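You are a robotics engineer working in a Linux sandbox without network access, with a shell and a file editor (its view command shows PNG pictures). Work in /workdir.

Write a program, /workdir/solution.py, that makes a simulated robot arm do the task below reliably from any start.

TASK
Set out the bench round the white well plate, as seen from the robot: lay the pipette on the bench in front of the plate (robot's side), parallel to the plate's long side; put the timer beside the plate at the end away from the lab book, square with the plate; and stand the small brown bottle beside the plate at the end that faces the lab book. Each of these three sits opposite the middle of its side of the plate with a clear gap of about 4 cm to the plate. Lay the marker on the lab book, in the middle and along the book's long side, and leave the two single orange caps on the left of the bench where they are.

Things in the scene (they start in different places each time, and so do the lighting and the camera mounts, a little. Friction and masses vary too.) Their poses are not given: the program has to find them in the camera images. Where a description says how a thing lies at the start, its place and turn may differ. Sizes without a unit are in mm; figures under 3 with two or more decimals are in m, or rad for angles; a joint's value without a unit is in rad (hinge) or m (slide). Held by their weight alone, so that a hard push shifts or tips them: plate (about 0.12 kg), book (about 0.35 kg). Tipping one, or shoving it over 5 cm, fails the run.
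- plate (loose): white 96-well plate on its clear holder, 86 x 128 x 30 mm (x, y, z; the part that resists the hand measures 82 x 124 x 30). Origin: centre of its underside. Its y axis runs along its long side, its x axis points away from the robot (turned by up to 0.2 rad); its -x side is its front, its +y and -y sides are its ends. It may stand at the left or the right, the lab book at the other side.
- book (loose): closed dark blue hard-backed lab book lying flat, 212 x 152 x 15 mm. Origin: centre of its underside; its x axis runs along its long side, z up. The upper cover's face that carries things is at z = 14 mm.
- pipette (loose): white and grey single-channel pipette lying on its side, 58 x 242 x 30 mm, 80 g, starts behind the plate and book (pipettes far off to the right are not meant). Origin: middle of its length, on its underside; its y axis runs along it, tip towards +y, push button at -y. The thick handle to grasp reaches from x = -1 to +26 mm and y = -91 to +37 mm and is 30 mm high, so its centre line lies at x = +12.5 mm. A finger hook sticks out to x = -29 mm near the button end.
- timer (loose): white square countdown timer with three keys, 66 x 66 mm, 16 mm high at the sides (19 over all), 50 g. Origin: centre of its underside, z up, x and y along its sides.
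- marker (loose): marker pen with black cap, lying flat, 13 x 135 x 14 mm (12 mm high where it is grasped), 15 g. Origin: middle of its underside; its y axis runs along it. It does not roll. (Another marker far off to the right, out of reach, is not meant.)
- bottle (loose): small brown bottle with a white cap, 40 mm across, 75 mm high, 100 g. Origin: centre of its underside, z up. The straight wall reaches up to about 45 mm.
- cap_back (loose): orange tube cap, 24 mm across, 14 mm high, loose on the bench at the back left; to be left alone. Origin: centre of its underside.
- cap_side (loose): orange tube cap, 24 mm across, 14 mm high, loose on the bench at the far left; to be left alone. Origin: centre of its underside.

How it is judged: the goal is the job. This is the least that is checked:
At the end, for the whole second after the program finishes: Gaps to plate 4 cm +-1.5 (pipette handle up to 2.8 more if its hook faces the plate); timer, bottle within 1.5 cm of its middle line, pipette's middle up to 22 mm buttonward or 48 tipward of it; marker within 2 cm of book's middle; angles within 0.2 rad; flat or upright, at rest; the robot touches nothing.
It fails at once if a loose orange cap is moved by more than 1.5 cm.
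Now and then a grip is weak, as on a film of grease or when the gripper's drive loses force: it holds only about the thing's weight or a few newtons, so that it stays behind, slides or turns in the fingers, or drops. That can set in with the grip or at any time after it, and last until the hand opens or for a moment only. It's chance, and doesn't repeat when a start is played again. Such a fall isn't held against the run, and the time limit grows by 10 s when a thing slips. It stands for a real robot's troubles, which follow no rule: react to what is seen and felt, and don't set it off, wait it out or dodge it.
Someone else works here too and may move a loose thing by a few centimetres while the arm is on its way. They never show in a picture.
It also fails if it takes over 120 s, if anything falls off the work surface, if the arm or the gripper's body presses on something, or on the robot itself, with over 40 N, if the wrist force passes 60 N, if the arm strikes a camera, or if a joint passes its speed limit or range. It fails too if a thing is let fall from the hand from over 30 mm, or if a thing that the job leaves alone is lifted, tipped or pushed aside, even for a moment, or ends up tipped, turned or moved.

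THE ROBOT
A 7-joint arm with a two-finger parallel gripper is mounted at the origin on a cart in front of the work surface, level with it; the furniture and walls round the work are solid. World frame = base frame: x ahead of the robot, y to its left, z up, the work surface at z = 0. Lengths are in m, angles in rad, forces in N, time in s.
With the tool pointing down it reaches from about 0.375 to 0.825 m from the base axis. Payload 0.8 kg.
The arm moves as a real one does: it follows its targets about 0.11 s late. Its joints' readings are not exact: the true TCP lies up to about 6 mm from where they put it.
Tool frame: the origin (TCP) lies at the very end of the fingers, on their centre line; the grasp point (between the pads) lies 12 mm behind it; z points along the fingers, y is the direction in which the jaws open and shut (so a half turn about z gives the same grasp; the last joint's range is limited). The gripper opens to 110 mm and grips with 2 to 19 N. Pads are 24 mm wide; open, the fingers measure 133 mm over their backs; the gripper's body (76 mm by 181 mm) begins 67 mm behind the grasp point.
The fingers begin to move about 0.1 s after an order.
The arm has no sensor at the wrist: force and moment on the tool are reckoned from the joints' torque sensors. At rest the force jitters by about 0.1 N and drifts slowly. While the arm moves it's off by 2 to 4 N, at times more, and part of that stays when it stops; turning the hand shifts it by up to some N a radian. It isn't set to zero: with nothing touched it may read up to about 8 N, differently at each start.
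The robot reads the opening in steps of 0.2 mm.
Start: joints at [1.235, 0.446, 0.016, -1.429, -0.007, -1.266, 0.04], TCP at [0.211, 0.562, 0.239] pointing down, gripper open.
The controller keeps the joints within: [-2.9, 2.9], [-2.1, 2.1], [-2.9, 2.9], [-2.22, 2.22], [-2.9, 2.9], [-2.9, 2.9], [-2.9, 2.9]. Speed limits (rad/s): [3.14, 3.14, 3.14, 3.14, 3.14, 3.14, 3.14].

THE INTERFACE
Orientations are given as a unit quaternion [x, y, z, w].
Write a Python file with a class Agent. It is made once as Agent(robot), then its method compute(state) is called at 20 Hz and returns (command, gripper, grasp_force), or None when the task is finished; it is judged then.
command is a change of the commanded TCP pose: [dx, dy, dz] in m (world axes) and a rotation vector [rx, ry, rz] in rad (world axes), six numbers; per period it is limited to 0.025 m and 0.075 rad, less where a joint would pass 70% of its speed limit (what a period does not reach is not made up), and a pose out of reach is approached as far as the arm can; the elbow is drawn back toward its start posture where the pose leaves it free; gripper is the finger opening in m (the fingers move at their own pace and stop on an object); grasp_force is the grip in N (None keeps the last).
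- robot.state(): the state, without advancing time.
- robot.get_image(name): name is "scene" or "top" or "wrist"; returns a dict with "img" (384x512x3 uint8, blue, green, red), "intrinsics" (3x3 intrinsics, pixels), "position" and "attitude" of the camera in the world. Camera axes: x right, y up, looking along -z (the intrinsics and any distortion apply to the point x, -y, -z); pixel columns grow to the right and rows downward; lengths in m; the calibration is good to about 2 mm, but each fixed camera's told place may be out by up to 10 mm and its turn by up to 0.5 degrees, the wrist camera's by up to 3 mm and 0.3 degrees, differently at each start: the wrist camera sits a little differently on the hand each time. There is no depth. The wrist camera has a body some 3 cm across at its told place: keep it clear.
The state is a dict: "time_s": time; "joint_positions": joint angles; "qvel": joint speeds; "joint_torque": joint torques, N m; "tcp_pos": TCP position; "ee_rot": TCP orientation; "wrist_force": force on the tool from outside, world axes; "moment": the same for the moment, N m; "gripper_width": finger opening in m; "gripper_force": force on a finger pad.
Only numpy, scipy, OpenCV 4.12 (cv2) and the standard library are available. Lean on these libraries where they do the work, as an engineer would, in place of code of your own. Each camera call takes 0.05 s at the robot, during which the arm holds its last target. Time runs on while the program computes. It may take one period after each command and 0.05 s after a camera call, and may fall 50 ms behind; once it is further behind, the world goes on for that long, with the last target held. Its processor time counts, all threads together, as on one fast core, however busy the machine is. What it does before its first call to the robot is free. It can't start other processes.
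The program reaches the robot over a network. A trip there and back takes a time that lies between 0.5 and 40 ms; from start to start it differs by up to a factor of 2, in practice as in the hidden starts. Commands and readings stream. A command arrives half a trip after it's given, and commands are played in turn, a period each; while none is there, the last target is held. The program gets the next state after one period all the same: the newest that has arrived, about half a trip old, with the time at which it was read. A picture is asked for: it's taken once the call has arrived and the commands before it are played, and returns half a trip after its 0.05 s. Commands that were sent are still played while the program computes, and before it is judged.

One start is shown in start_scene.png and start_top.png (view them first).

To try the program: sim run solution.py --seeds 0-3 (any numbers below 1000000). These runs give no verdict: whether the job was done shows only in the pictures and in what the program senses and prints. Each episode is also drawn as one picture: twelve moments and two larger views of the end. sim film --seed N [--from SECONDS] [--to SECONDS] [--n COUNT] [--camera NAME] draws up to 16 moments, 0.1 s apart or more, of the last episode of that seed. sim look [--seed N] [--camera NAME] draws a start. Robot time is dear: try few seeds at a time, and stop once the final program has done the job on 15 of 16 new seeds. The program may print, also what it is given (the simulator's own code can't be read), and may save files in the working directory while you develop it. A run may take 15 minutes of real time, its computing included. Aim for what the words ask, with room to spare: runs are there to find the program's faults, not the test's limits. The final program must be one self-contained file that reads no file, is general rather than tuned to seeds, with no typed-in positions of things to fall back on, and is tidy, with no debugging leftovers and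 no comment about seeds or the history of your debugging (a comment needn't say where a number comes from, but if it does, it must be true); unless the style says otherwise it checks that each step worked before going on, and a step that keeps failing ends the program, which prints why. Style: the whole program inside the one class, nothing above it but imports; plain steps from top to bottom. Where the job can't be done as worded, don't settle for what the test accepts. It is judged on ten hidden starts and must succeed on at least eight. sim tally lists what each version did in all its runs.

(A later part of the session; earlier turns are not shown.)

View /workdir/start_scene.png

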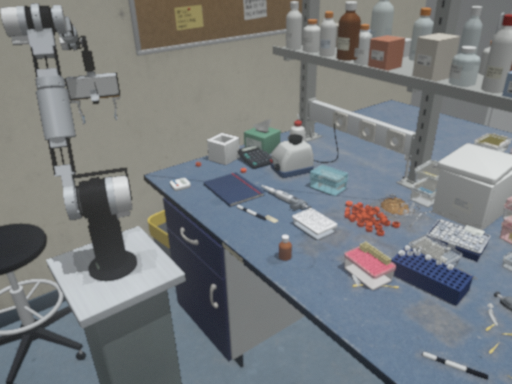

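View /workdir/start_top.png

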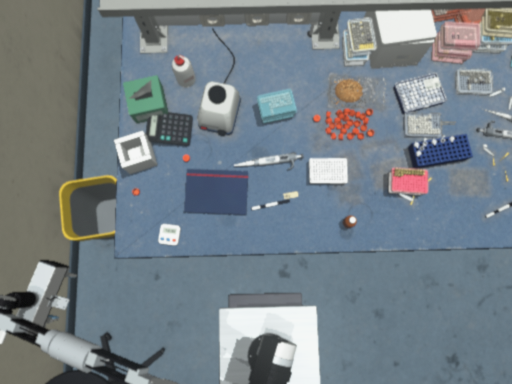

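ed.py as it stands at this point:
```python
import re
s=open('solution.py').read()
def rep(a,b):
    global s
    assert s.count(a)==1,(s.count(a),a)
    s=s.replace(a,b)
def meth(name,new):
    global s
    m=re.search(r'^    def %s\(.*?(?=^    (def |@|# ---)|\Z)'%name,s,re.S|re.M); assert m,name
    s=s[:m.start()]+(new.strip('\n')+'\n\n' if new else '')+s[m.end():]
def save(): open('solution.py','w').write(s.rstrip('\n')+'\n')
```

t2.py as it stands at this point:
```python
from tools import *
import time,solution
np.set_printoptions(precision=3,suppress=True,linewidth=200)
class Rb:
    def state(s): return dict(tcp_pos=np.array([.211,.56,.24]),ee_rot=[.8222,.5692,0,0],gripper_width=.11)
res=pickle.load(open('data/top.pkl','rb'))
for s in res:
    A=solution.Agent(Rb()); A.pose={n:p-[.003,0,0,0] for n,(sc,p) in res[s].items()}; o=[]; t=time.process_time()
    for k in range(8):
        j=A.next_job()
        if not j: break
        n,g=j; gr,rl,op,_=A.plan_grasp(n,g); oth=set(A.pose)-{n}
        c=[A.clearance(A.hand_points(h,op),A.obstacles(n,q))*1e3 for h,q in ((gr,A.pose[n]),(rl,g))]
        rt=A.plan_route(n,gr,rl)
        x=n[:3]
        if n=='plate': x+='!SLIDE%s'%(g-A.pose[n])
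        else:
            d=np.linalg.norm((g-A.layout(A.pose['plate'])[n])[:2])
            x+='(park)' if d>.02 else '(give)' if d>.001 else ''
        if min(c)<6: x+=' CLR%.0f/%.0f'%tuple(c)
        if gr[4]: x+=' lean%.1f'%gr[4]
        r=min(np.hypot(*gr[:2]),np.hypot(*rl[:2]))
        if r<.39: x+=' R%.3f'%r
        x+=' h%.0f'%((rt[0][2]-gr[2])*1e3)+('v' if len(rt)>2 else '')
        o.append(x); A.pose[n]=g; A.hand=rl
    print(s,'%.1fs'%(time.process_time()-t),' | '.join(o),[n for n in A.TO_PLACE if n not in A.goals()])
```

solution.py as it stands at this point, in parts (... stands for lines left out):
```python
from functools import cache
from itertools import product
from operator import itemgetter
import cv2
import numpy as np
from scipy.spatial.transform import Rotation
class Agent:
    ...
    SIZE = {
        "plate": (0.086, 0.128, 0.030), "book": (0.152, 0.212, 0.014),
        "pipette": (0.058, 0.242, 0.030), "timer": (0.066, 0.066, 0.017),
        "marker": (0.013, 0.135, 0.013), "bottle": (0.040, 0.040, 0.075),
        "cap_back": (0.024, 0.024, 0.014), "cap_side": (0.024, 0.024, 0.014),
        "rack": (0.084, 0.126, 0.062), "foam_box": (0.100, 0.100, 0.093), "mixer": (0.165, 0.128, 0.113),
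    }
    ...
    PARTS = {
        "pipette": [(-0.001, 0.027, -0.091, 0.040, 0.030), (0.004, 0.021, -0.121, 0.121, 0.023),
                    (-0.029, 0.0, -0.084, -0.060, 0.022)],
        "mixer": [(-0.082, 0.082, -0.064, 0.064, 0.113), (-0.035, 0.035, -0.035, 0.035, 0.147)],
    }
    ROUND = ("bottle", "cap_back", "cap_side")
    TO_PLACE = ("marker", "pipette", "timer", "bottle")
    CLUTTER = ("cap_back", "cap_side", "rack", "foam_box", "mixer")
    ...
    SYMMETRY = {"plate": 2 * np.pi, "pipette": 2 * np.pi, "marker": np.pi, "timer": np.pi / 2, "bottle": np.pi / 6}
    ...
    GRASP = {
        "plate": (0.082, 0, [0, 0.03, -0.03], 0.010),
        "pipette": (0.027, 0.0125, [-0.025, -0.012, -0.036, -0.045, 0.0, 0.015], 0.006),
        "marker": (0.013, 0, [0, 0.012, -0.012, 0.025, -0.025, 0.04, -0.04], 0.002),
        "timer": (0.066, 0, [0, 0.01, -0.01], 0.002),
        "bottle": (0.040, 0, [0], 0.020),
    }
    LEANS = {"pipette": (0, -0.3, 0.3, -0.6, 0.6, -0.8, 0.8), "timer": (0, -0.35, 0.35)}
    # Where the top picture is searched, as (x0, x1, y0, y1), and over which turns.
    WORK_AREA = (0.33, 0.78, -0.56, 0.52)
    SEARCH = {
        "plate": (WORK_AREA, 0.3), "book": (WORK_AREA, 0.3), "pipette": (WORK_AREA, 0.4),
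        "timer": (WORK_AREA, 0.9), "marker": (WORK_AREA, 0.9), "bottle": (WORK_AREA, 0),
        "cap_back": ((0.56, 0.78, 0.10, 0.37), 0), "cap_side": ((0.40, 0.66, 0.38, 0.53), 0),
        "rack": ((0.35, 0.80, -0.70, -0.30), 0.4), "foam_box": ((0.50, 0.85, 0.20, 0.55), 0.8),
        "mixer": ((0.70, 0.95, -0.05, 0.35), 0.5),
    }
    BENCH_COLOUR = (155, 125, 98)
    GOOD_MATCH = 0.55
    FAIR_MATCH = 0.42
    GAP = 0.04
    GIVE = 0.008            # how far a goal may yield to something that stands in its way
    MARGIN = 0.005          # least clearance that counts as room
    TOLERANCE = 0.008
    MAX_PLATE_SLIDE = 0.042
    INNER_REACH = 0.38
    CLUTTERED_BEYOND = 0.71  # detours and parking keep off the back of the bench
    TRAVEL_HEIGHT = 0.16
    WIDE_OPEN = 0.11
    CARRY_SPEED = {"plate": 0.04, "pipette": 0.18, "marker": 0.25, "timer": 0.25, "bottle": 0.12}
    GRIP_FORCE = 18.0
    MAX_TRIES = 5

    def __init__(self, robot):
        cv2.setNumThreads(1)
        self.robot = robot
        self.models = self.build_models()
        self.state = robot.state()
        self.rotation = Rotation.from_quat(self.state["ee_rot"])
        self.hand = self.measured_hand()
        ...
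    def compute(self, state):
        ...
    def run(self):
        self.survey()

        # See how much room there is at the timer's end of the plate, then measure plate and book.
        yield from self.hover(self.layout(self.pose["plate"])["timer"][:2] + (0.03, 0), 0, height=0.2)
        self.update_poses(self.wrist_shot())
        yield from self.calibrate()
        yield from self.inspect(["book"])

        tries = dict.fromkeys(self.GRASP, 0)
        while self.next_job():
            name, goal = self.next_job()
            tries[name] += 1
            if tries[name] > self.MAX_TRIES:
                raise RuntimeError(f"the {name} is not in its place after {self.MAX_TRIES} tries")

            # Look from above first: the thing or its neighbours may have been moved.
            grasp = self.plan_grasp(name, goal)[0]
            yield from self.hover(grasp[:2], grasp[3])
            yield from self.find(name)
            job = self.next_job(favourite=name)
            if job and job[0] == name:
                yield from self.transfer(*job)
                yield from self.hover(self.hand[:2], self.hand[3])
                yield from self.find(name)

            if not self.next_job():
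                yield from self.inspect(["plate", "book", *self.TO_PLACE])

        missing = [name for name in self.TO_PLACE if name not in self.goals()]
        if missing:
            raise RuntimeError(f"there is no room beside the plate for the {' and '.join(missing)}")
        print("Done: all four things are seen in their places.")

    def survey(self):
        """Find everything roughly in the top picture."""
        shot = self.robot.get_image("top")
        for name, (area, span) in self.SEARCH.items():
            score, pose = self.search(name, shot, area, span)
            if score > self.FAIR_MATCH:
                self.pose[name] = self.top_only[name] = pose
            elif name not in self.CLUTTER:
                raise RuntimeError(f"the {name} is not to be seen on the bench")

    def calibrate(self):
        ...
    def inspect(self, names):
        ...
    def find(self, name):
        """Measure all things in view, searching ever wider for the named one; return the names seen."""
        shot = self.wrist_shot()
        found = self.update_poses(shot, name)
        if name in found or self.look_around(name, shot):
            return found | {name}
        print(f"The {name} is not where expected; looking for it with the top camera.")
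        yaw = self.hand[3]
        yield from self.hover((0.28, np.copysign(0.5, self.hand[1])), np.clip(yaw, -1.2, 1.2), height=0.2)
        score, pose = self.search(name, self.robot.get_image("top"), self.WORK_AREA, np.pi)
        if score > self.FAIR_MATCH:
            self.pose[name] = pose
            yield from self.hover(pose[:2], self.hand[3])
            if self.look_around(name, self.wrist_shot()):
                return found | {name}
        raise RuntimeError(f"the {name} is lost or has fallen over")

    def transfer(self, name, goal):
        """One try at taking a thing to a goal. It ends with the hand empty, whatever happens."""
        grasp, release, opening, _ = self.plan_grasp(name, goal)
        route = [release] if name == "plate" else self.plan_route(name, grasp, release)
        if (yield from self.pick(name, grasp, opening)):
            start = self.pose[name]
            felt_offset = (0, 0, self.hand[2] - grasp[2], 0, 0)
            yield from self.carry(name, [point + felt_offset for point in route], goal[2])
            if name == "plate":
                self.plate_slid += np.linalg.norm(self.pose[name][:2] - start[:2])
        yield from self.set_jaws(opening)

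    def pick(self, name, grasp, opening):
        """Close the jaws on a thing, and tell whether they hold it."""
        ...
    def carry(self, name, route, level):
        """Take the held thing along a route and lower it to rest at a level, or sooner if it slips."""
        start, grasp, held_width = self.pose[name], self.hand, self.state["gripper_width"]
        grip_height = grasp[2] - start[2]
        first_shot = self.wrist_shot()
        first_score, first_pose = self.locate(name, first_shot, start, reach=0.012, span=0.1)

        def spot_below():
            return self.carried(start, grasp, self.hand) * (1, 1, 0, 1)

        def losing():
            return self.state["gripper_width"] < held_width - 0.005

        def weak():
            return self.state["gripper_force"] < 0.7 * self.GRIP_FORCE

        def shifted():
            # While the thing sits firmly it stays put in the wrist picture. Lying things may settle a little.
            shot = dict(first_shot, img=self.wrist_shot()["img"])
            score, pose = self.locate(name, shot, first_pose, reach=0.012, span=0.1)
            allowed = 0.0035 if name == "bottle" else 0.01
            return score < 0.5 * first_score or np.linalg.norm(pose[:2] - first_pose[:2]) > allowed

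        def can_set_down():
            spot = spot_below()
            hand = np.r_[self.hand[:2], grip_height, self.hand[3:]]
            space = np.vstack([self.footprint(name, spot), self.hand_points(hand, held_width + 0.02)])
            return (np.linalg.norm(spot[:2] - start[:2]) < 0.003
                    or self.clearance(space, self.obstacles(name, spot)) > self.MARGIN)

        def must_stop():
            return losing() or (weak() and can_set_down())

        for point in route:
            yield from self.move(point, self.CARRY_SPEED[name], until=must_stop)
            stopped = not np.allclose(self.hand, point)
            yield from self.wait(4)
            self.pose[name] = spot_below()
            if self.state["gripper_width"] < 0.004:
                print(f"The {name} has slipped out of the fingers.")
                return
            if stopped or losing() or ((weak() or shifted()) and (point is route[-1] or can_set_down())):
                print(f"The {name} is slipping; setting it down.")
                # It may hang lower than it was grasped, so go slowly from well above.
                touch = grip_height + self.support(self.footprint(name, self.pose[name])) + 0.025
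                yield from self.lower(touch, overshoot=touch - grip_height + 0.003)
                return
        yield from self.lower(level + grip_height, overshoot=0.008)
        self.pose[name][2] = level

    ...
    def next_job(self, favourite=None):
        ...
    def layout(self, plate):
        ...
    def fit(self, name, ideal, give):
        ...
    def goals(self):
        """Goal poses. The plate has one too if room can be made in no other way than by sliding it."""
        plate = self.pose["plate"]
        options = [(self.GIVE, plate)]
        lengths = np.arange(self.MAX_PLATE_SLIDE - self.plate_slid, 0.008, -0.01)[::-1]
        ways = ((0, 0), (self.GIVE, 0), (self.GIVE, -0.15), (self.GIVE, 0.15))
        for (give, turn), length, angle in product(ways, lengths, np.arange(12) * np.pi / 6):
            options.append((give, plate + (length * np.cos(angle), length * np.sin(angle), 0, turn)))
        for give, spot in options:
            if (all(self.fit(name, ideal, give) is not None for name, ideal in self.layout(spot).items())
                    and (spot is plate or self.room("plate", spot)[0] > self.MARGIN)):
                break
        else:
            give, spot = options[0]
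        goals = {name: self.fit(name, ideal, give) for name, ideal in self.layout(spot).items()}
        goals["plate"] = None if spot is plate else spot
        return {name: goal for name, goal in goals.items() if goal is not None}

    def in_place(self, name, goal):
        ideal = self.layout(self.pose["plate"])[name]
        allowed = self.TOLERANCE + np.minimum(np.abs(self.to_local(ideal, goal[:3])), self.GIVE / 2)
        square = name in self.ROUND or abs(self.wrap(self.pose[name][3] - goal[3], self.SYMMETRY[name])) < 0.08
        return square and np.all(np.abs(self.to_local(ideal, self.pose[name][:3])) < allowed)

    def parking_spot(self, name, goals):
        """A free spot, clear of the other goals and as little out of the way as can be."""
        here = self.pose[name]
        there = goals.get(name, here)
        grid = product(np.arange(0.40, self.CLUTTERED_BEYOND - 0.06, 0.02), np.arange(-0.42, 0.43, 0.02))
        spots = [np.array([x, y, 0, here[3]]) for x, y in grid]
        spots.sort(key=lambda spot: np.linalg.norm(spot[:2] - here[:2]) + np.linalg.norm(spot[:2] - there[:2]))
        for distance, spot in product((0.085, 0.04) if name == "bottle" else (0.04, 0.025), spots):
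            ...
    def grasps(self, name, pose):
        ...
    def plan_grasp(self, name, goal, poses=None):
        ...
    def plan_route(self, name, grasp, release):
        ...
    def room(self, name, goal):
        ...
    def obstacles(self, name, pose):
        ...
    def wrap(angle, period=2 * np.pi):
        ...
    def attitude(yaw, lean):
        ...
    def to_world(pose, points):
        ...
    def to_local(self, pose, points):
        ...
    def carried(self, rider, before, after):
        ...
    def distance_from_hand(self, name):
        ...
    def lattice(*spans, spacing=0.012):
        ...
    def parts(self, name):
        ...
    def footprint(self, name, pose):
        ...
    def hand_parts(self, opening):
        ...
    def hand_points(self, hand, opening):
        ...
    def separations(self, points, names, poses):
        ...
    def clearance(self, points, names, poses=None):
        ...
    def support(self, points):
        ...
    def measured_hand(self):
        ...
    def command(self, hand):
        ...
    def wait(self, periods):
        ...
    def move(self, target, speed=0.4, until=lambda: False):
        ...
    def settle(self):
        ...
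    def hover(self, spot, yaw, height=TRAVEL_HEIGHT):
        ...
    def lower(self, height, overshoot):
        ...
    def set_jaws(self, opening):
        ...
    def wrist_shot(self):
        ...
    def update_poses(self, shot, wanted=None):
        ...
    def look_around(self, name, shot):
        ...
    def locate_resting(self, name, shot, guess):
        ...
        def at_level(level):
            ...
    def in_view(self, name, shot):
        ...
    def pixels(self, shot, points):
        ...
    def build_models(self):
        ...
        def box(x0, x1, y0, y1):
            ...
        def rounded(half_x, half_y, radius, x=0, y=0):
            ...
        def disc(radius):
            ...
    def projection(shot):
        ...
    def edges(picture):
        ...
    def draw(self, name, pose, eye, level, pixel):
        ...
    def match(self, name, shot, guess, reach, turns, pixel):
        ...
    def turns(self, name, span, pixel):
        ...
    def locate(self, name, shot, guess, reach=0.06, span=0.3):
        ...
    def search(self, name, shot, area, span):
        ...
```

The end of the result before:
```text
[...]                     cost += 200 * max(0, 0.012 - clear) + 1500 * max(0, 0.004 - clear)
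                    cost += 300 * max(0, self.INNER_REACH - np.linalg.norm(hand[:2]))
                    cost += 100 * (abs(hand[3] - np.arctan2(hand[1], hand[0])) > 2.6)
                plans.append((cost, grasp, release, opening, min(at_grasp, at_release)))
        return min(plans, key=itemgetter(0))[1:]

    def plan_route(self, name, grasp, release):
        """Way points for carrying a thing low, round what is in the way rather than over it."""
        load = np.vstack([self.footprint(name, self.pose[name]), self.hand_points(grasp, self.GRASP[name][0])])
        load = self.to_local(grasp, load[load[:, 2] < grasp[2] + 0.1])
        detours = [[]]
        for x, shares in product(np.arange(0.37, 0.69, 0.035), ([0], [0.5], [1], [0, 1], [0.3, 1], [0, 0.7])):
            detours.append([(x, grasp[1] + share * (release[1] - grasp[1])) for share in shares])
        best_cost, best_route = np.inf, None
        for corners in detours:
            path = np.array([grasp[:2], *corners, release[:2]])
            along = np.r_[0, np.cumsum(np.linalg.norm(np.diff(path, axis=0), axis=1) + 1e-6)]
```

```bash
cd /workdir; python3 - <<'E'
from ed import *
rep('''            if not self.next_job():
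                yield from self.inspect(''','''            if not self.next_job() and self.time_left() > 12:
                yield from self.inspect(''')
rep('''        print("Done: all four things are seen in their places.")
''','''        offsets = [f"{name} {1000 * np.linalg.norm((self.pose[name] - ideal)[:2]):.0f} mm"
                   for name, ideal in self.layout(self.pose["plate"]).items()]
        print(f"Done. Distances from the ideal places, as last seen: {', '.join(offsets)}.")

    def time_left(self):
        return self.TIME_LIMIT - self.state["time_s"]
''')
rep("    MAX_TRIES = 5\n","    MAX_TRIES = 5\n    TIME_LIMIT = 120\n")
meth('in_place','''
    def in_place(self, name, goal):
        """Whether a thing may stay: a bit more is allowed where its goal had to yield, or time is short."""
        ideal = self.layout(self.pose["plate"])[name]
        extra = np.abs(self.to_local(ideal, goal[:3])) if self.time_left() > 20 else self.GIVE
        allowed = self.TOLERANCE + np.minimum(extra, self.GIVE / 2)
        square = name in self.ROUND or abs(self.wrap(self.pose[name][3] - goal[3], self.SYMMETRY[name])) < 0.1
        return square and np.all(np.abs(self.to_local(ideal, self.pose[name][:3])) < allowed)
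''')
rep('''            if score > self.FAIR_MATCH:
                self.pose[name] = self.top_only''','''            if score < self.SURE_MATCH and name not in self.CLUTTER and name != "plate":
                score, pose = self.search(name, shot, area, np.pi)
            if score > self.FAIR_MATCH:
                self.pose[name] = self.top_only''')
rep("    GOOD_MATCH =","    SURE_MATCH = 0.68\n    GOOD_MATCH =")
rep("and over which turns.","and over which turns at first.")
rep('''            options.append((give, plate + (length * np.cos(angle), length * np.sin(angle), 0, turn)))
''','''            spot = plate + (length * np.cos(angle), length * np.sin(angle), 0, turn)
            if spot[0] > min(plate[0] - 0.001, self.WORK_AREA[0] + 0.13):  # leave bench in front for the pipette
                options.append((give, spot))
''')
rep("overshoot=0.008)","overshoot=0 if name == \"plate\" else 0.008)")
rep('''        if (yield from self.pick(name, grasp, opening)):''','''        if name == "plate":
            print("There is no room beside the plate as it stands; sliding it a little.")
        if (yield from self.pick(name, grasp, opening)):''')
rep('''        route = [release] if name == "plate" else self.plan_route(name, grasp, release)
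        if name == "plate":
            print("There is no room beside the plate as it stands; sliding it a little.")
''','''        if name == "plate":
            print("There is no room beside the plate as it stands; sliding it a little.")
            route = [release]
        else:
            route = self.plan_route(name, grasp, release)
''')
rep('''        yaw = self.hand[3]
        yield from self.hover((0.28, np.copysign(0.5, self.hand[1])), np.clip(yaw, -1.2, 1.2), height=0.2)''','''        out_of_view = (0.28, np.copysign(0.5, self.hand[1]))
        yield from self.hover(out_of_view, np.clip(self.hand[3], -1.2, 1.2), height=0.2)''')
save()
E
python3 - <<'E'
s=open('/workdir/t2.py').read().replace("gripper_width=.11","gripper_width=.11,time_s=0"); open('/workdir/t2.py','w').write(s)
E
python3 t2.py | grep -cE "SLIDE"; python3 t2.py | grep "'"; sed -n '412,$p' solution.py; sim run solution.py --seeds 200-203
cat > ends.py <<'E'
import sys,glob,cv2,numpy as np,os
o=[]
for s in sys.argv[1:]:
    f=max(glob.glob(f'pics/film_*_{s}.png'),key=os.path.getmtime); m=cv2.imread(f)[675:]
    m=np.hstack([m[:,:600],cv2.resize(m[120:320,700:1140],(990,450),interpolation=cv2.INTER_CUBIC)]); cv2.putText(m,s,(610,440),0,1,(0,255,255),2); o.append(m)
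cv2.imwrite('a.png',np.vstack(o))
E
python3 ends.py 200 201 202 203
```

View /workdir/a.png

```text
8
        for x, shares in product(np.arange(0.37, 0.69, 0.035), ([0], [0.5], [1], [0, 1], [0.3, 1], [0, 0.7])):
            detours.append([(x, grasp[1] + share * (release[1] - grasp[1])) for share in shares])
        best_cost, best_route = np.inf, None
        for corners in detours:
            path = np.array([grasp[:2], *corners, release[:2]])
            along = np.r_[0, np.cumsum(np.linalg.norm(np.diff(path, axis=0), axis=1) + 1e-6)]
            cost = along[-1] + 0.1 * len(corners)
            if cost > best_cost:
                continue
            route = grasp + np.outer(along / along[-1], release - grasp)
            route[:, :2], route[:, 2] = path, grasp[2]
            stations = np.union1d(along, np.arange(0, along[-1], 0.02))
            hands = np.transpose([np.interp(stations, along, column) for column in route.T])
            swept = np.vstack([self.to_world(hand, load) for hand in hands])
            if corners and (np.linalg.norm(hands[:, :2], axis=1).min() < self.INNER_REACH
                            or swept[swept[:, 2] < 0.05, 0].max() > self.CLUTTERED_BEYOND):
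                continue

            # Rise above all that the load passes over, but not what is merely close by at either end.
            beside, above = self.separations(swept, set(self.pose) - {name}, self.pose)
            at_ends = np.where(above < 0, beside, 1)[:, np.r_[-len(load):len(load)]].min(1)
            margin = np.clip(at_ends - 0.002, 0.002, 0.012)[:, None]
            lift = max(-above[beside < margin].min(initial=0), release[2] - grasp[2])
            route[:, 2] += lift + (0.022 if name == "pipette" else 0.014)
            cost += (50 if name == "bottle" else 12) * lift
            if cost < best_cost:
                best_cost, best_route = cost, list(route)
        return best_route

    def room(self, name, goal):
        """Clearance of a thing and the hand at a goal from what must stay put, and the space they take."""
        fixed = self.obstacles(name, goal) - {"plate", *self.TO_PLACE}
        footprint = self.footprint(name, goal)
        own_room = self.clearance(footprint, fixed)
        if own_room < self.MARGIN:
            return own_room, footprint
        options = []
        for hand, _ in self.grasps(name, goal):
            points = self.hand_points(hand, self.GRASP[name][0] + 0.01)
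            options.append((min(own_room, self.clearance(points, fixed)), np.vstack([footprint, points])))
            if options[-1][0] > self.MARGIN:
                break
        return max(options, key=itemgetter(0))

    def obstacles(self, name, pose):
        """The other things that rise above the level on which a thing lies."""
        return {other for other, (_, _, z, _) in self.pose.items()
                if other != name and z + self.SIZE[other][2] > pose[2] + 0.001}

    # ------------------------------------------------------------------ geometry

    @staticmethod
    def wrap(angle, period=2 * np.pi):
        return (angle + period / 2) % period - period / 2

    @staticmethod
    def attitude(yaw, lean):
        return Rotation.from_euler("ZYX", (yaw, lean, np.pi))

    @staticmethod
    def to_world(pose, points):
        cos, sin = np.cos(pose[3]), np.sin(pose[3])
        return np.asarray(points) @ np.array([[cos, sin, 0], [-sin, cos, 0], [0, 0, 1]]) + pose[:3]

    def to_local(self, pose, points):
        return self.to_world(np.array([0, 0, 0, -pose[3]]), points - pose[:3])

    def carried(self, rider, before, after):
        """Where a pose ends up when it is fixed to another that goes from before to after."""
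        position = self.to_world(after, self.to_local(before, rider[:3]))
        return np.r_[position, rider[3] + after[3] - before[3], rider[4:]]

    def distance_from_hand(self, name):
        return np.linalg.norm(self.pose[name][:2] - self.hand[:2])

    @staticmethod
    @cache
    def lattice(*spans, spacing=0.012):
        """Points that fill a box, given by its three (from, to) spans."""
        axes = [np.linspace(a, b, int(np.ceil(abs(b - a) / spacing)) + 1) for a, b in spans]
        return np.array(list(product(*axes)))

    def parts(self, name):
        x, y, top = self.SIZE[name]
        return self.PARTS.get(name, [(-x / 2, x / 2, -y / 2, y / 2, top)])

    def footprint(self, name, pose):
        points = np.vstack([self.lattice((x0, x1), (y0, y1), (0, 0)) for x0, x1, y0, y1, _ in self.parts(name)])
        if name in self.ROUND:
            radius = self.SIZE[name][0] / 2
            points = points * radius / np.maximum(np.linalg.norm(points, axis=1, keepdims=True), radius)
        return self.to_world(pose, points)

    def hand_parts(self, opening):
        """Points on the two fingers and on the underside of the gripper's body, in the tool frame."""
        finger = np.vstack([self.lattice((-0.012, 0.012), (0, 0.008), (0, 0)),
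                            self.lattice((-0.013, 0.013), (0, 0.012), (-0.079, -0.022), spacing=0.03)])
        finger = finger + (0, opening / 2, 0)
        underside = self.lattice((-0.038, 0.038), (-0.091, 0.091), (-0.079, -0.079), spacing=0.02)
        return finger, finger * (1, -1, 1), underside

    def hand_points(self, hand, opening):
        """Points on fingers, body and wrist camera, in world axes."""
        *fingers, underside = self.hand_parts(opening)
        camera = self.lattice((0.06, 0.10), (-0.005, 0.035), (-0.17, -0.13), spacing=0.05)
        points = np.vstack([*fingers, underside, underside - (0, 0, 0.03), camera])
        return self.attitude(*hand[3:]).apply(points) + hand[:3]

    def separations(self, points, names, poses):
        """How far each point lies beside, and how far above, each box of the named things."""
        beside, above = [], []
        for name in names:
            x, y, z = self.to_local(poses[name], points).T
            for x0, x1, y0, y1, top in self.parts(name):
                beside.append(np.hypot(x, y) - x1 if name in self.ROUND
                              else np.maximum(np.maximum(x0 - x, x - x1), np.maximum(y0 - y, y - y1)))
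                above.append(z - top)
        return np.array(beside), np.array(above)

    def clearance(self, points, names, poses=None):
        return np.maximum(*self.separations(points, names, poses or self.pose)).min(initial=1.0)

    def support(self, points):
        """Height of the highest of plate, book and bench under any of the points."""
        return max([self.SIZE[name][2] for name in ("plate", "book")
                    if self.clearance(points * (1, 1, 0), [name]) < 0], default=0.0)

    # ------------------------------------------------------------------ moving

    def measured_hand(self):
        yaw, lean, _ = Rotation.from_quat(self.state["ee_rot"]).as_euler("ZYX")
        x, y, z = self.state["tcp_pos"]
        bearing = np.arctan2(y, x)
        return np.array([x, y, z, bearing + self.wrap(yaw - bearing), lean])

    def command(self, hand):
        """The order that takes the commanded pose to a new hand pose."""
        rotation = self.attitude(*hand[3:])
        step = np.r_[hand[:3] - self.hand[:3], (rotation * self.rotation.inv()).as_rotvec()]
        self.hand, self.rotation = hand, rotation
        return step, self.opening, self.GRIP_FORCE

    def wait(self, periods):
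        for _ in range(periods):
            yield self.command(self.hand)

    def move(self, target, speed=0.4, until=lambda: False):
        """Go straight to a hand pose, ramping the speed up and down."""
        start = self.hand
        length, angle = np.linalg.norm(target[:3] - start[:3]), np.linalg.norm(target[3:] - start[3:])
        ramp = min(1.4 * np.sqrt(length + 0.1 * angle), 0.4) + 0.01
        duration = max(length / speed, angle / 1.2, ramp) + ramp
        times = np.linspace(0, duration, int(duration * 20) + 3)[1:-1]
        pace = np.minimum(np.minimum(times, duration - times), ramp)
        for share in np.cumsum(pace) / pace.sum():
            if until():
                return
            yield self.command(start + (target - start) * share)

    def settle(self):
        """Wait until the arm is at rest on its target, making up any motion the controller left out."""
        target = self.hand
        for _ in range(3):
            yield from self.wait(3)
            for _ in range(10):
                if np.abs(self.state["qvel"]).max() < 0.03:
                    break
                yield from self.wait(1)
            error = np.abs(self.measured_hand() - target)
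            if error[:3].max() < 0.004 and error[3:].max() < 0.02:
                return
            self.hand, self.rotation = self.measured_hand(), Rotation.from_quat(self.state["ee_rot"])
            yield from self.move(target, speed=0.2)
        raise RuntimeError(f"the arm cannot reach {np.round(target[:3], 3)}")

    def hover(self, spot, yaw, height=TRAVEL_HEIGHT):
        """Rise clear of everything, then come to rest above a spot with the hand upright and open."""
        if self.hand[2] < self.TRAVEL_HEIGHT - 0.005:
            yield from self.move(np.r_[self.hand[:2], self.TRAVEL_HEIGHT, self.hand[3:]])
        self.opening = self.WIDE_OPEN
        spot = np.multiply(spot, max(1, self.INNER_REACH / np.linalg.norm(spot)))
        yield from self.move(np.r_[spot, height, yaw, 0])
        yield from self.settle()

    def lower(self, height, overshoot):
        """Go down, slowly near the given height, and tell whether the hand met resistance."""
        floor, forces = height - overshoot, [self.state["wrist_force"][2]] * 3
        at_floor = 0
        while at_floor < 3:
            before = self.state
            step = np.clip(0.3 * (self.hand[2] - height - 0.004), 0.001, 0.003)
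            yield self.command(np.r_[self.hand[:2], max(self.hand[2] - step, floor), self.hand[3:]])
            at_floor += self.hand[2] <= floor
            forces.append(self.state["wrist_force"][2])
            push = forces[-1] - np.median(forces[-11:-3])
            sunk = before["tcp_pos"][2] - self.state["tcp_pos"][2]
            stalled = len(forces) > 8 and sunk < 0.01 * (self.state["time_s"] - before["time_s"])
            if push > 10 or (push > 3.5 and stalled):
                yield self.command(np.r_[self.hand[:2], self.state["tcp_pos"][2], self.hand[3:]])
                return True
        return False

    def set_jaws(self, opening):
        """Open or close the jaws and wait until they stand still."""
        self.opening = opening
        yield from self.wait(4)
        for _ in range(20):
            before = self.state["gripper_width"]
            yield from self.wait(2)
            if abs(self.state["gripper_width"] - before) < 0.0005:
                return

    # ------------------------------------------------------------------ seeing

    def wrist_shot(self):
        """A wrist picture, with the camera's told place corrected."""
        shot = self.robot.get_image("wrist")
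        return dict(shot, position=self.to_world(np.r_[shot["position"], self.hand[3]], -self.camera_error))

    def update_poses(self, shot, wanted=None):
        """Measure the wanted thing and all others in plain view; return the names of those found."""
        found = set()
        for name, guess in list(self.pose.items()):
            known = name in self.CLUTTER and name not in self.ROUND and name not in self.top_only
            if name != wanted and (known or not self.in_view(name, shot)):
                continue
            score, pose = self.locate_resting(name, shot, guess)
            if score > self.GOOD_MATCH:
                self.pose[name] = pose
                found.add(name)
                if name in self.top_only:
                    self.top_errors.append((pose - self.top_only.pop(name)) * (1, 1, 0, 0))
        if self.top_errors:
            for name, pose in self.top_only.items():
                self.pose[name] = pose + np.median(self.top_errors, axis=0)
        return found

    def look_around(self, name, shot):
        """Search a wrist picture widely, at any turn, for a thing that has gone astray."""
        _, guess = self.match(name, shot, self.pose[name], 0.14, self.turns(name, np.pi, 0.004), 0.004)
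        score, pose = self.locate_resting(name, shot, guess)
        if score > self.FAIR_MATCH:
            self.pose[name] = pose
            self.top_only.pop(name, None)
        return score > self.FAIR_MATCH

    def locate_resting(self, name, shot, guess):
        """Like locate, but at the height of whatever the thing turns out to lie on or lean against."""
        score, pose = self.locate(name, shot, guess)
        if name not in self.TO_PLACE:
            return score, pose

        def at_level(level):
            return self.locate(name, shot, np.r_[pose[:2], level, pose[3]], reach=0.025, span=0.1)

        level = self.support(pose[None, :3])
        results = [(score, pose) if abs(level - pose[2]) < 0.002 else at_level(level)]
        edge = self.support(self.footprint(name, pose))
        if results[0][0] < self.GOOD_MATCH and edge > level:
            results += [at_level(edge / 2), at_level(edge)]
        return max(results, key=itemgetter(0))

    def in_view(self, name, shot):
        """Whether nearly all of a thing should show in a wrist picture, not hidden by the hand."""
        free = np.ones(shot["img"].shape[:2], np.uint8)
        for part in self.hand_parts(self.state["gripper_width"]):
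            outline = cv2.convexHull(self.pixels(shot, self.rotation.apply(part) + self.hand[:3]))
            cv2.fillConvexPoly(free, outline, 0)
        free = np.pad(free, 1)
        top = self.footprint(name, self.pose[name]) + (0, 0, self.SIZE[name][2])
        columns, rows = np.clip(self.pixels(shot, top) + 1, 0, np.array(free.shape[::-1]) - 1).T
        return free[rows, columns].mean() > 0.9

    def pixels(self, shot, points):
        return np.int32(cv2.perspectiveTransform(points[None], self.projection(shot))[0])

    def build_models(self):
        """What each thing looks like: prisms (outline, bottom, top, colour) in mm, lowest first."""
        white, light, grey, black = (235, 235, 235), (185, 180, 178), (135, 130, 128), (35, 32, 30)
        blue, orange, brown = (215, 160, 100), (50, 90, 230), (32, 72, 125)

        def box(x0, x1, y0, y1):
            return [(x0, y0), (x1, y0), (x1, y1), (x0, y1)]

        def rounded(half_x, half_y, radius, x=0, y=0):
            angles = (np.arange(24) + 0.5) * np.pi / 12
            ring = np.c_[np.cos(angles), np.sin(angles)]
            return (x, y) + radius * ring + np.sign(ring) * (half_x - radius, half_y - radius)

        def disc(radius):
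            return rounded(radius, radius, radius)

        cap = [(disc(12), 0, 14, orange)]
        models = {
            "plate": [(rounded(43, 64, 4), 17, 30, white)],
            "book": [(box(-75, 75, -105, 105), 0, 14, (105, 72, 58)),
                     (box(51.5, 56.5, -106, 106), 15, 15, (65, 60, 190))],
            "pipette": [(box(-13, 1, -83, -76), 15, 15, grey),
                        ([(-12, -83), (-24, -77), (-21, -72), (-12, -76)], 15, 15, grey),
                        ([(-24, -77), (-29, -66), (-26, -60), (-21, -72)], 15, 15, grey),
                        (box(4, 21, -121, -111), 15, 15, (80, 78, 76)),
                        (box(9.5, 15.5, -111, -97), 15, 15, white),
                        (box(4, 21, -97, -91), 15, 15, light),
                        (box(0, 27, -91, -68), 15, 15, grey),
                        (box(0, 26, -68, -35), 15, 15, light),
                        (box(0, 26, -35, 39), 15, 15, white),
                        (box(4, 23, 39, 52), 15, 15, light),
                        ([(5, 52), (20, 52), (15, 121), (10, 121)], 15, 15, white),
                        (box(7.5, 17.5, -63, -39), 28, 28, black)],
            "timer": [(rounded(32.5, 32.5, 10), 0, 16, white),
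                      (box(2, 21, -22, 22), 17, 17, (175, 195, 185)),
                      (rounded(5, 6, 4, -17, 19), 19, 19, blue),
                      (rounded(5, 6, 4, -17, 0), 19, 19, blue),
                      (rounded(5, 6, 4, -17, -19), 19, 19, orange)],
            "marker": [(box(-6, 6, -23, 67), 7, 7, white),
                       (box(-6, 6, 19, 38), 7, 7, black),
                       (box(-6.5, 6.5, -67, -23), 7, 7, black)],
            "bottle": [(disc(20), 0, 46, brown), (disc(16), 54, 54, brown), (disc(9.7), 61, 75, white)],
            "cap_back": cap,
            "cap_side": cap,
            "rack": [(rounded(41, 62, 7), 44, 44, (125, 105, 225))],
            "foam_box": [(box(-49, 49, -48, 48), 0, 90, white), (box(-33, 33, -32, 32), 90, 90, light)],
            "mixer": [(rounded(78, 58, 18), 20, 70, light), (rounded(52, 50, 18, 14), 110, 110, white),
                      (disc(29), 125, 143, black)],
        }
        return {name: [(np.array(outline) / 1000, low / 1000, high / 1000, colour)
                       for outline, low, high, colour in parts] for name, parts in models.items()}

    @staticmethod
    def projection(shot):
        turn = np.diag([1, -1, -1]) @ Rotation.from_quat(shot["attitude"]).as_matrix().T
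        return shot["intrinsics"] @ np.c_[turn, -turn @ shot["position"]]

    @staticmethod
    def edges(picture):
        """Gradients of log brightness and log colour ratios, levelled so that light and shade weigh alike."""
        mix = np.float32([[1 / 3, 1 / 3, 1 / 3], [0, -1.5, 1.5], [-1.5, 1.5, 0]])
        logs = cv2.transform(np.log(cv2.GaussianBlur(picture, (3, 3), 0.7) + 10), mix)
        across = cv2.patchNaNs(cv2.Sobel(logs, -1, 1, 0, scale=1 / 8), 0)
        down = cv2.patchNaNs(cv2.Sobel(logs, -1, 0, 1, scale=1 / 8), 0)
        size = np.sqrt((across ** 2 + down ** 2) @ np.ones((3, 1), np.float32) + 0.06 ** 2)
        return across / size, down / size

    def draw(self, name, pose, eye, level, pixel):
        """A thing on bare bench, seen from eye and mapped on the plane z = level, and the map's corner."""
        faces = []
        for outline, low, high, colour in self.models[name]:
            heights = np.repeat([high, low], len(outline))
            rays = self.to_world(pose, np.c_[np.tile(outline, (2, 1)), heights]) - eye
            flat = eye[:2] + rays[:, :2] * (level - eye[2]) / rays[:, 2:]
            if high > low:
                faces.append((flat, [0.55 * value for value in colour]))
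            faces.append((flat[:len(outline)], colour))
        points = (np.vstack([face for face, _ in faces]) - pose[:2]) / pixel
        first, last = np.floor(points.min(0)) - 4, np.ceil(points.max(0)) + 4
        corner, (columns, rows) = pose[:2] + first * pixel, (last - first).astype(int)
        canvas = np.zeros((3 * rows, 3 * columns, 3), np.uint8)
        cv2.rectangle(canvas, (0, 0), canvas.shape[1::-1], self.BENCH_COLOUR, -1)
        for face, colour in faces:
            hull = cv2.convexHull(np.int32(((face - corner) / pixel * 3 + 1) * 16))
            cv2.fillConvexPoly(canvas, hull, colour, shift=4)
        return np.float32(cv2.resize(canvas, (columns, rows), interpolation=cv2.INTER_AREA)), corner

    def match(self, name, shot, guess, reach, turns, pixel):
        """Slide and turn a thing's drawing over the rectified picture; return the best score and pose."""
        eye, level = np.asarray(shot["position"]), guess[2] + self.models[name][0][2]
        drawings = [self.draw(name, guess + (0, 0, 0, turn), eye, level, pixel) for turn in turns]
        slack = (np.ceil(np.asarray(reach) / pixel) + 1) * pixel
        first = np.min([corner for _, corner in drawings], 0) - slack
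        last = np.max([corner + pixel * np.array(drawn.shape[1::-1]) for drawn, corner in drawings], 0) + slack
        plane = np.array([[pixel, 0, first[0]], [0, pixel, first[1]], [0, 0, level], [0, 0, 1]])
        blur = 0.4 * pixel * shot["intrinsics"][0][0] / (eye[2] - level)
        seen = self.edges(cv2.warpPerspective(
            np.float32(cv2.GaussianBlur(shot["img"], (0, 0), blur)), self.projection(shot) @ plane,
            tuple(np.rint((last - first) / pixel).astype(int)),
            flags=cv2.INTER_LINEAR | cv2.WARP_INVERSE_MAP, borderValue=(np.nan,) * 3))
        results = []
        for turn, (drawn, corner) in zip(turns, drawings):
            wanted = self.edges(drawn)
            scores = sum(cv2.matchTemplate(a, b, cv2.TM_CCORR) for a, b in zip(seen, wanted))
            _, peak, _, where = cv2.minMaxLoc(scores)
            shift = first + pixel * np.array(where) - corner
            results.append((peak / np.sum(np.square(wanted)), guess + (*shift, 0, turn)))
        return max(results, key=itemgetter(0))

    def turns(self, name, span, pixel):
        """Trial turns within +-span, so close that the thing's ends step about two pixels."""
        if name in self.ROUND:
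            return [0.0]
        count = int(np.ceil(span * max(self.SIZE[name][:2]) / (4 * pixel)))
        return np.linspace(-span, span, 2 * count + 1)

    def locate(self, name, shot, guess, reach=0.06, span=0.3):
        """Score and pose of a thing near a guess in a wrist picture, first coarse and then fine."""
        _, pose = self.match(name, shot, guess, reach, self.turns(name, span, 0.003), 0.003)
        span = 0.009 / max(self.SIZE[name][:2])
        return self.match(name, shot, pose, 0.004, self.turns(name, span, 0.0008), 0.001)

    def search(self, name, shot, area, span):
        """Score and pose of a thing anywhere in an area (x0, x1, y0, y1), strip by strip for the parallax."""
        x0, x1, y0, y1 = area
        cuts, width = np.linspace(y0, y1, int(np.ceil((y1 - y0) / 0.4)), endpoint=False, retstep=True)
        turns, reach = self.turns(name, span, 0.004), ((x1 - x0) / 2, width / 2)
        results = []
        for cut in cuts:
            _, pose = self.match(name, shot, np.array([(x0 + x1) / 2, cut + width / 2, 0, 0]), reach, turns, 0.004)
            results.append(self.match(name, shot, pose, 0.004, self.turns(name, 0.08, 0.0015), 0.002))
        return max(results, key=itemgetter(0))
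seed 200: ran (77.91 s, 2.48 s of it while the program computed)
  peaks (forces smoothed over 0.04 s; joint_speed as a share of its limit): {'wrist_N': 18.49, 'joint_speed': 0.5}
  printed:
    The marker is slipping; setting it down.
    The bottle is slipping; setting it down.
    Done. Distances from the ideal places, as last seen: timer 2 mm, bottle 6 mm, pipette 0 mm, marker 1 mm.
seed 201: ran (76.79 s, 2.76 s of it while the program computed)
  peaks (forces smoothed over 0.04 s; joint_speed as a share of its limit): {'wrist_N': 20.88, 'joint_speed': 0.55}
  printed:
    The marker is slipping; setting it down.
    Done. Distances from the ideal places, as last seen: timer 6 mm, bottle 5 mm, pipette 2 mm, marker 2 mm.
seed 202: ran (85.62 s, 3.67 s of it while the program computed)
  peaks (forces smoothed over 0.04 s; joint_speed as a share of its limit): {'wrist_N': 20.81, 'joint_speed': 0.44}
  printed:
    There is no room beside the plate as it stands; sliding it a little.
    Done. Distances from the ideal places, as last seen: timer 1 mm, bottle 3 mm, pipette 1 mm, marker 3 mm.
seed 203: ran (64.77 s, 2.85 s of it while the program computed)
  peaks (forces smoothed over 0.04 s; joint_speed as a share of its limit): {'wrist_N': 25.06, 'joint_speed': 0.57}; upsets: ['pipette was moved 23 mm at 22.7 s']
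  printed:
    Done. Distances from the ideal places, as last seen: timer 3 mm, bottle 7 mm, pipette 2 mm, marker 0 mm.
seed 200 drawn, picture: /workdir/pics/film_27_200.png
seed 201 drawn, picture: /workdir/pics/film_27_201.png
seed 202 drawn, picture: /workdir/pics/film_27_202.png
seed 203 drawn, picture: /workdir/pics/film_27_203.png
4 run
```

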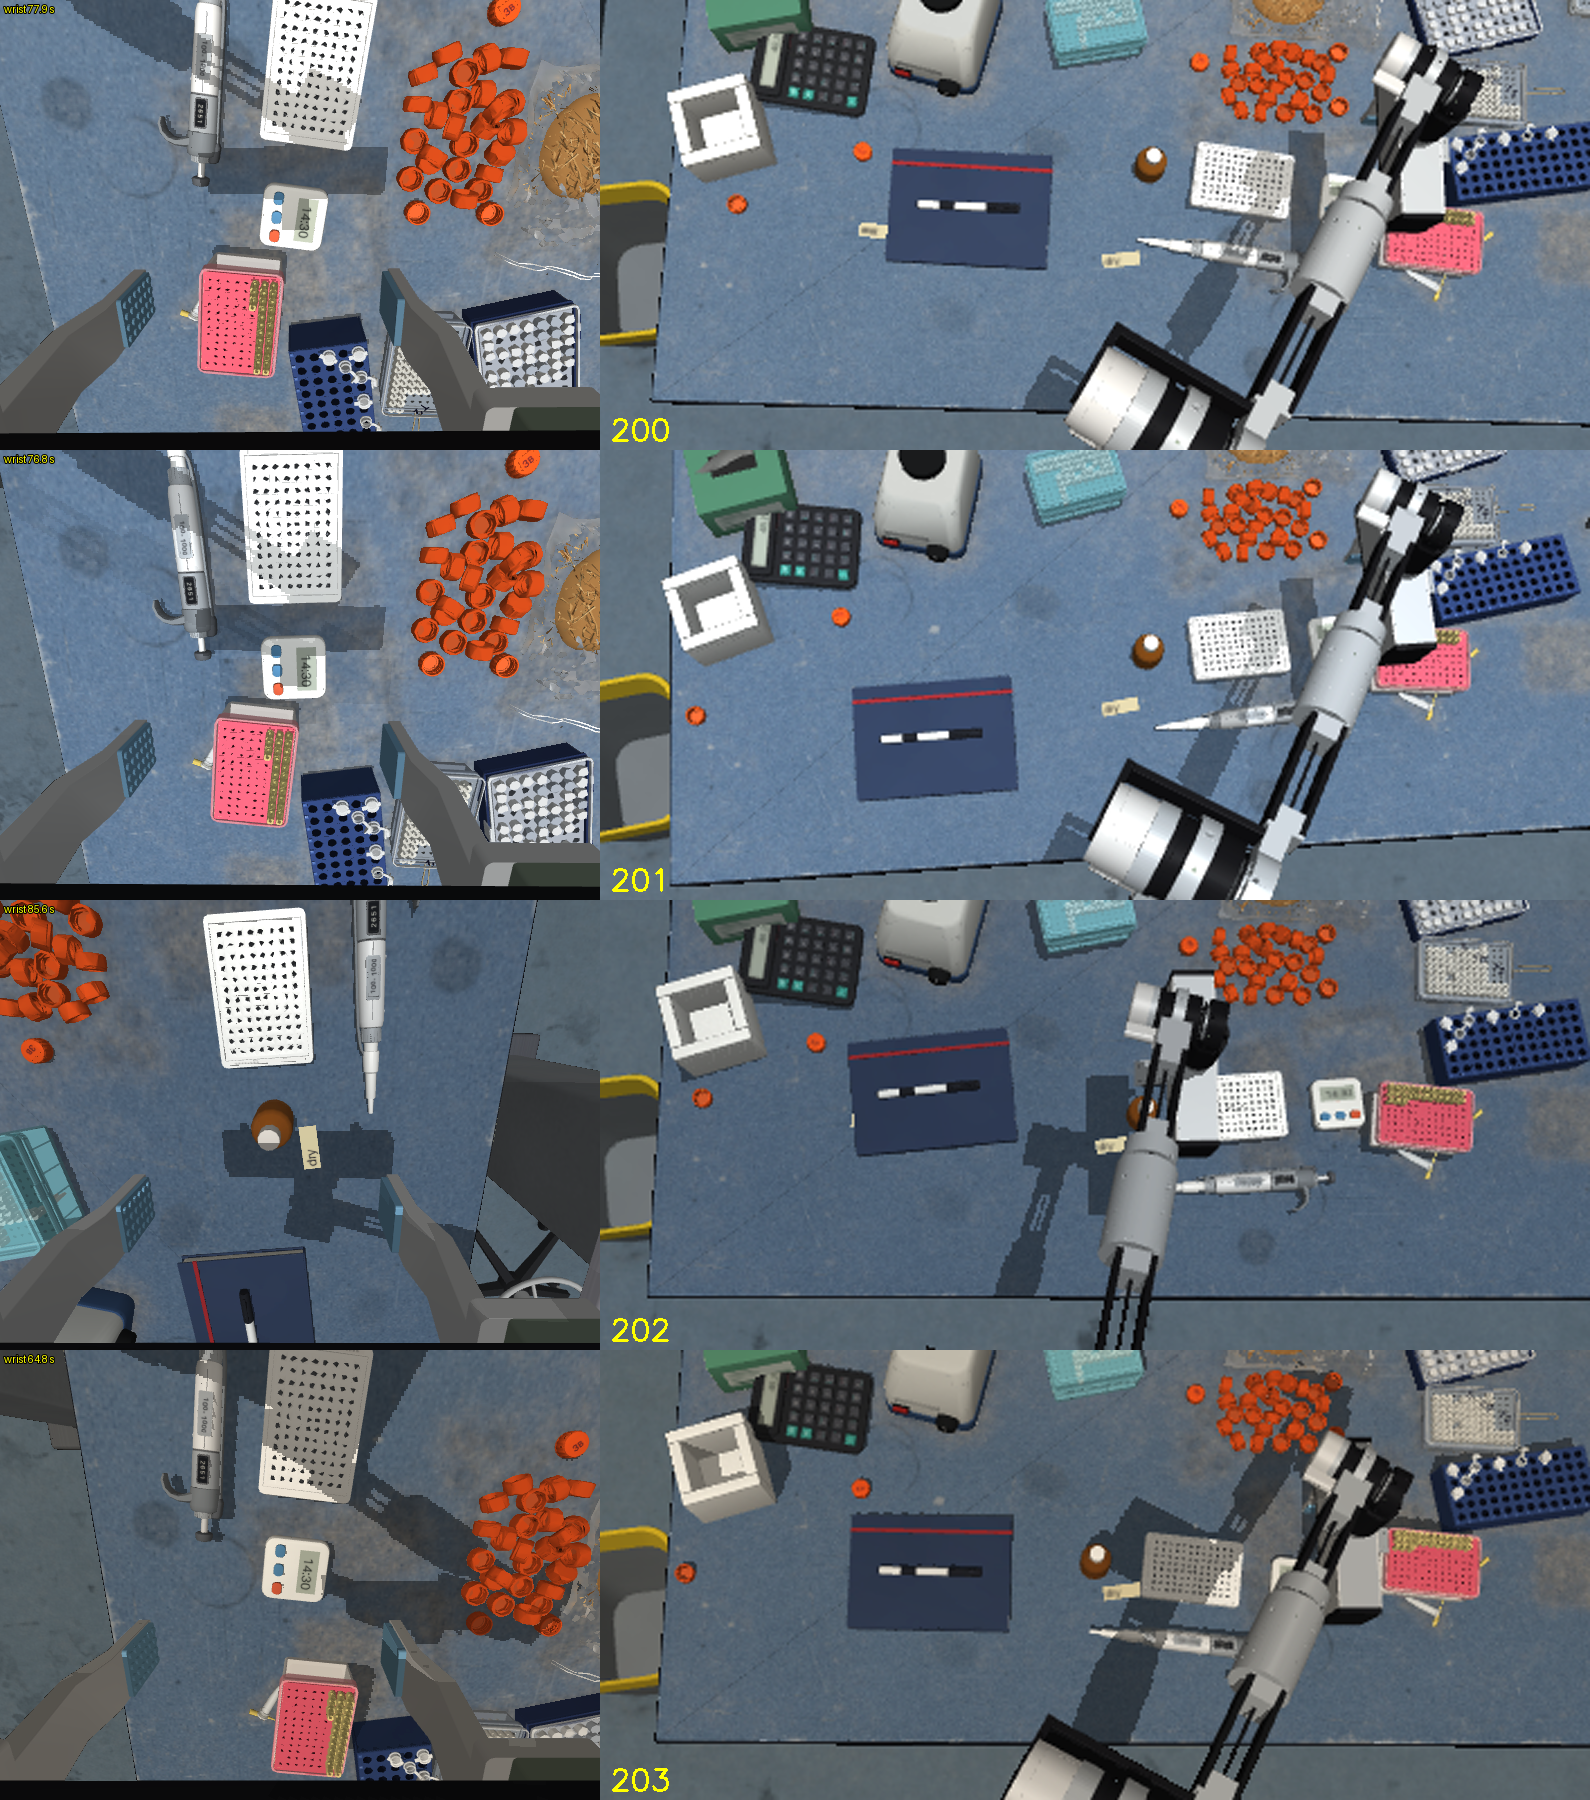

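```bash
cd /workdir; sim run solution.py --seeds 204-207; python3 ends.py 204 205 206 207
```

View /workdir/a.png

```text
seed 204: ran (67.47 s, 2.91 s of it while the program computed)
  peaks (forces smoothed over 0.04 s; joint_speed as a share of its limit): {'wrist_N': 22.06, 'joint_speed': 0.58}
  printed:
    Done. Distances from the ideal places, as last seen: timer 2 mm, bottle 6 mm, pipette 4 mm, marker 1 mm.
seed 205: ran (66.76 s, 2.4 s of it while the program computed)
  peaks (forces smoothed over 0.04 s; joint_speed as a share of its limit): {'wrist_N': 25.09, 'joint_speed': 0.53}; upsets: ['pipette was moved 21 mm at 9.6 s']
  printed:
    Done. Distances from the ideal places, as last seen: timer 3 mm, bottle 6 mm, pipette 3 mm, marker 1 mm.
seed 206: ran (93.65 s, 4.42 s of it while the program computed)
  peaks (forces smoothed over 0.04 s; joint_speed as a share of its limit): {'wrist_N': 23.04, 'joint_speed': 0.46}; upsets: ['pipette was moved 22 mm at 34.1 s']
  printed:
    Stopped: the pipette is not in its place after 5 tries.
seed 207: ran (111.56 s, 2.92 s of it while the program computed)
  peaks (forces smoothed over 0.04 s; joint_speed as a share of its limit): {'wrist_N': 21.78, 'joint_speed': 0.39}; upsets: ['pipette was moved 16 mm at 10.1 s']
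  printed:
    There is no room beside the plate as it stands; sliding it a little.
    Done. Distances from the ideal places, as last seen: timer 1 mm, bottle 3 mm, pipette 4 mm, marker 2 mm.
seed 204 drawn, picture: /workdir/pics/film_31_204.png
seed 205 drawn, picture: /workdir/pics/film_31_205.png
seed 206 drawn, picture: /workdir/pics/film_31_206.png
seed 207 drawn, picture: /workdir/pics/film_31_207.png
4 run
```

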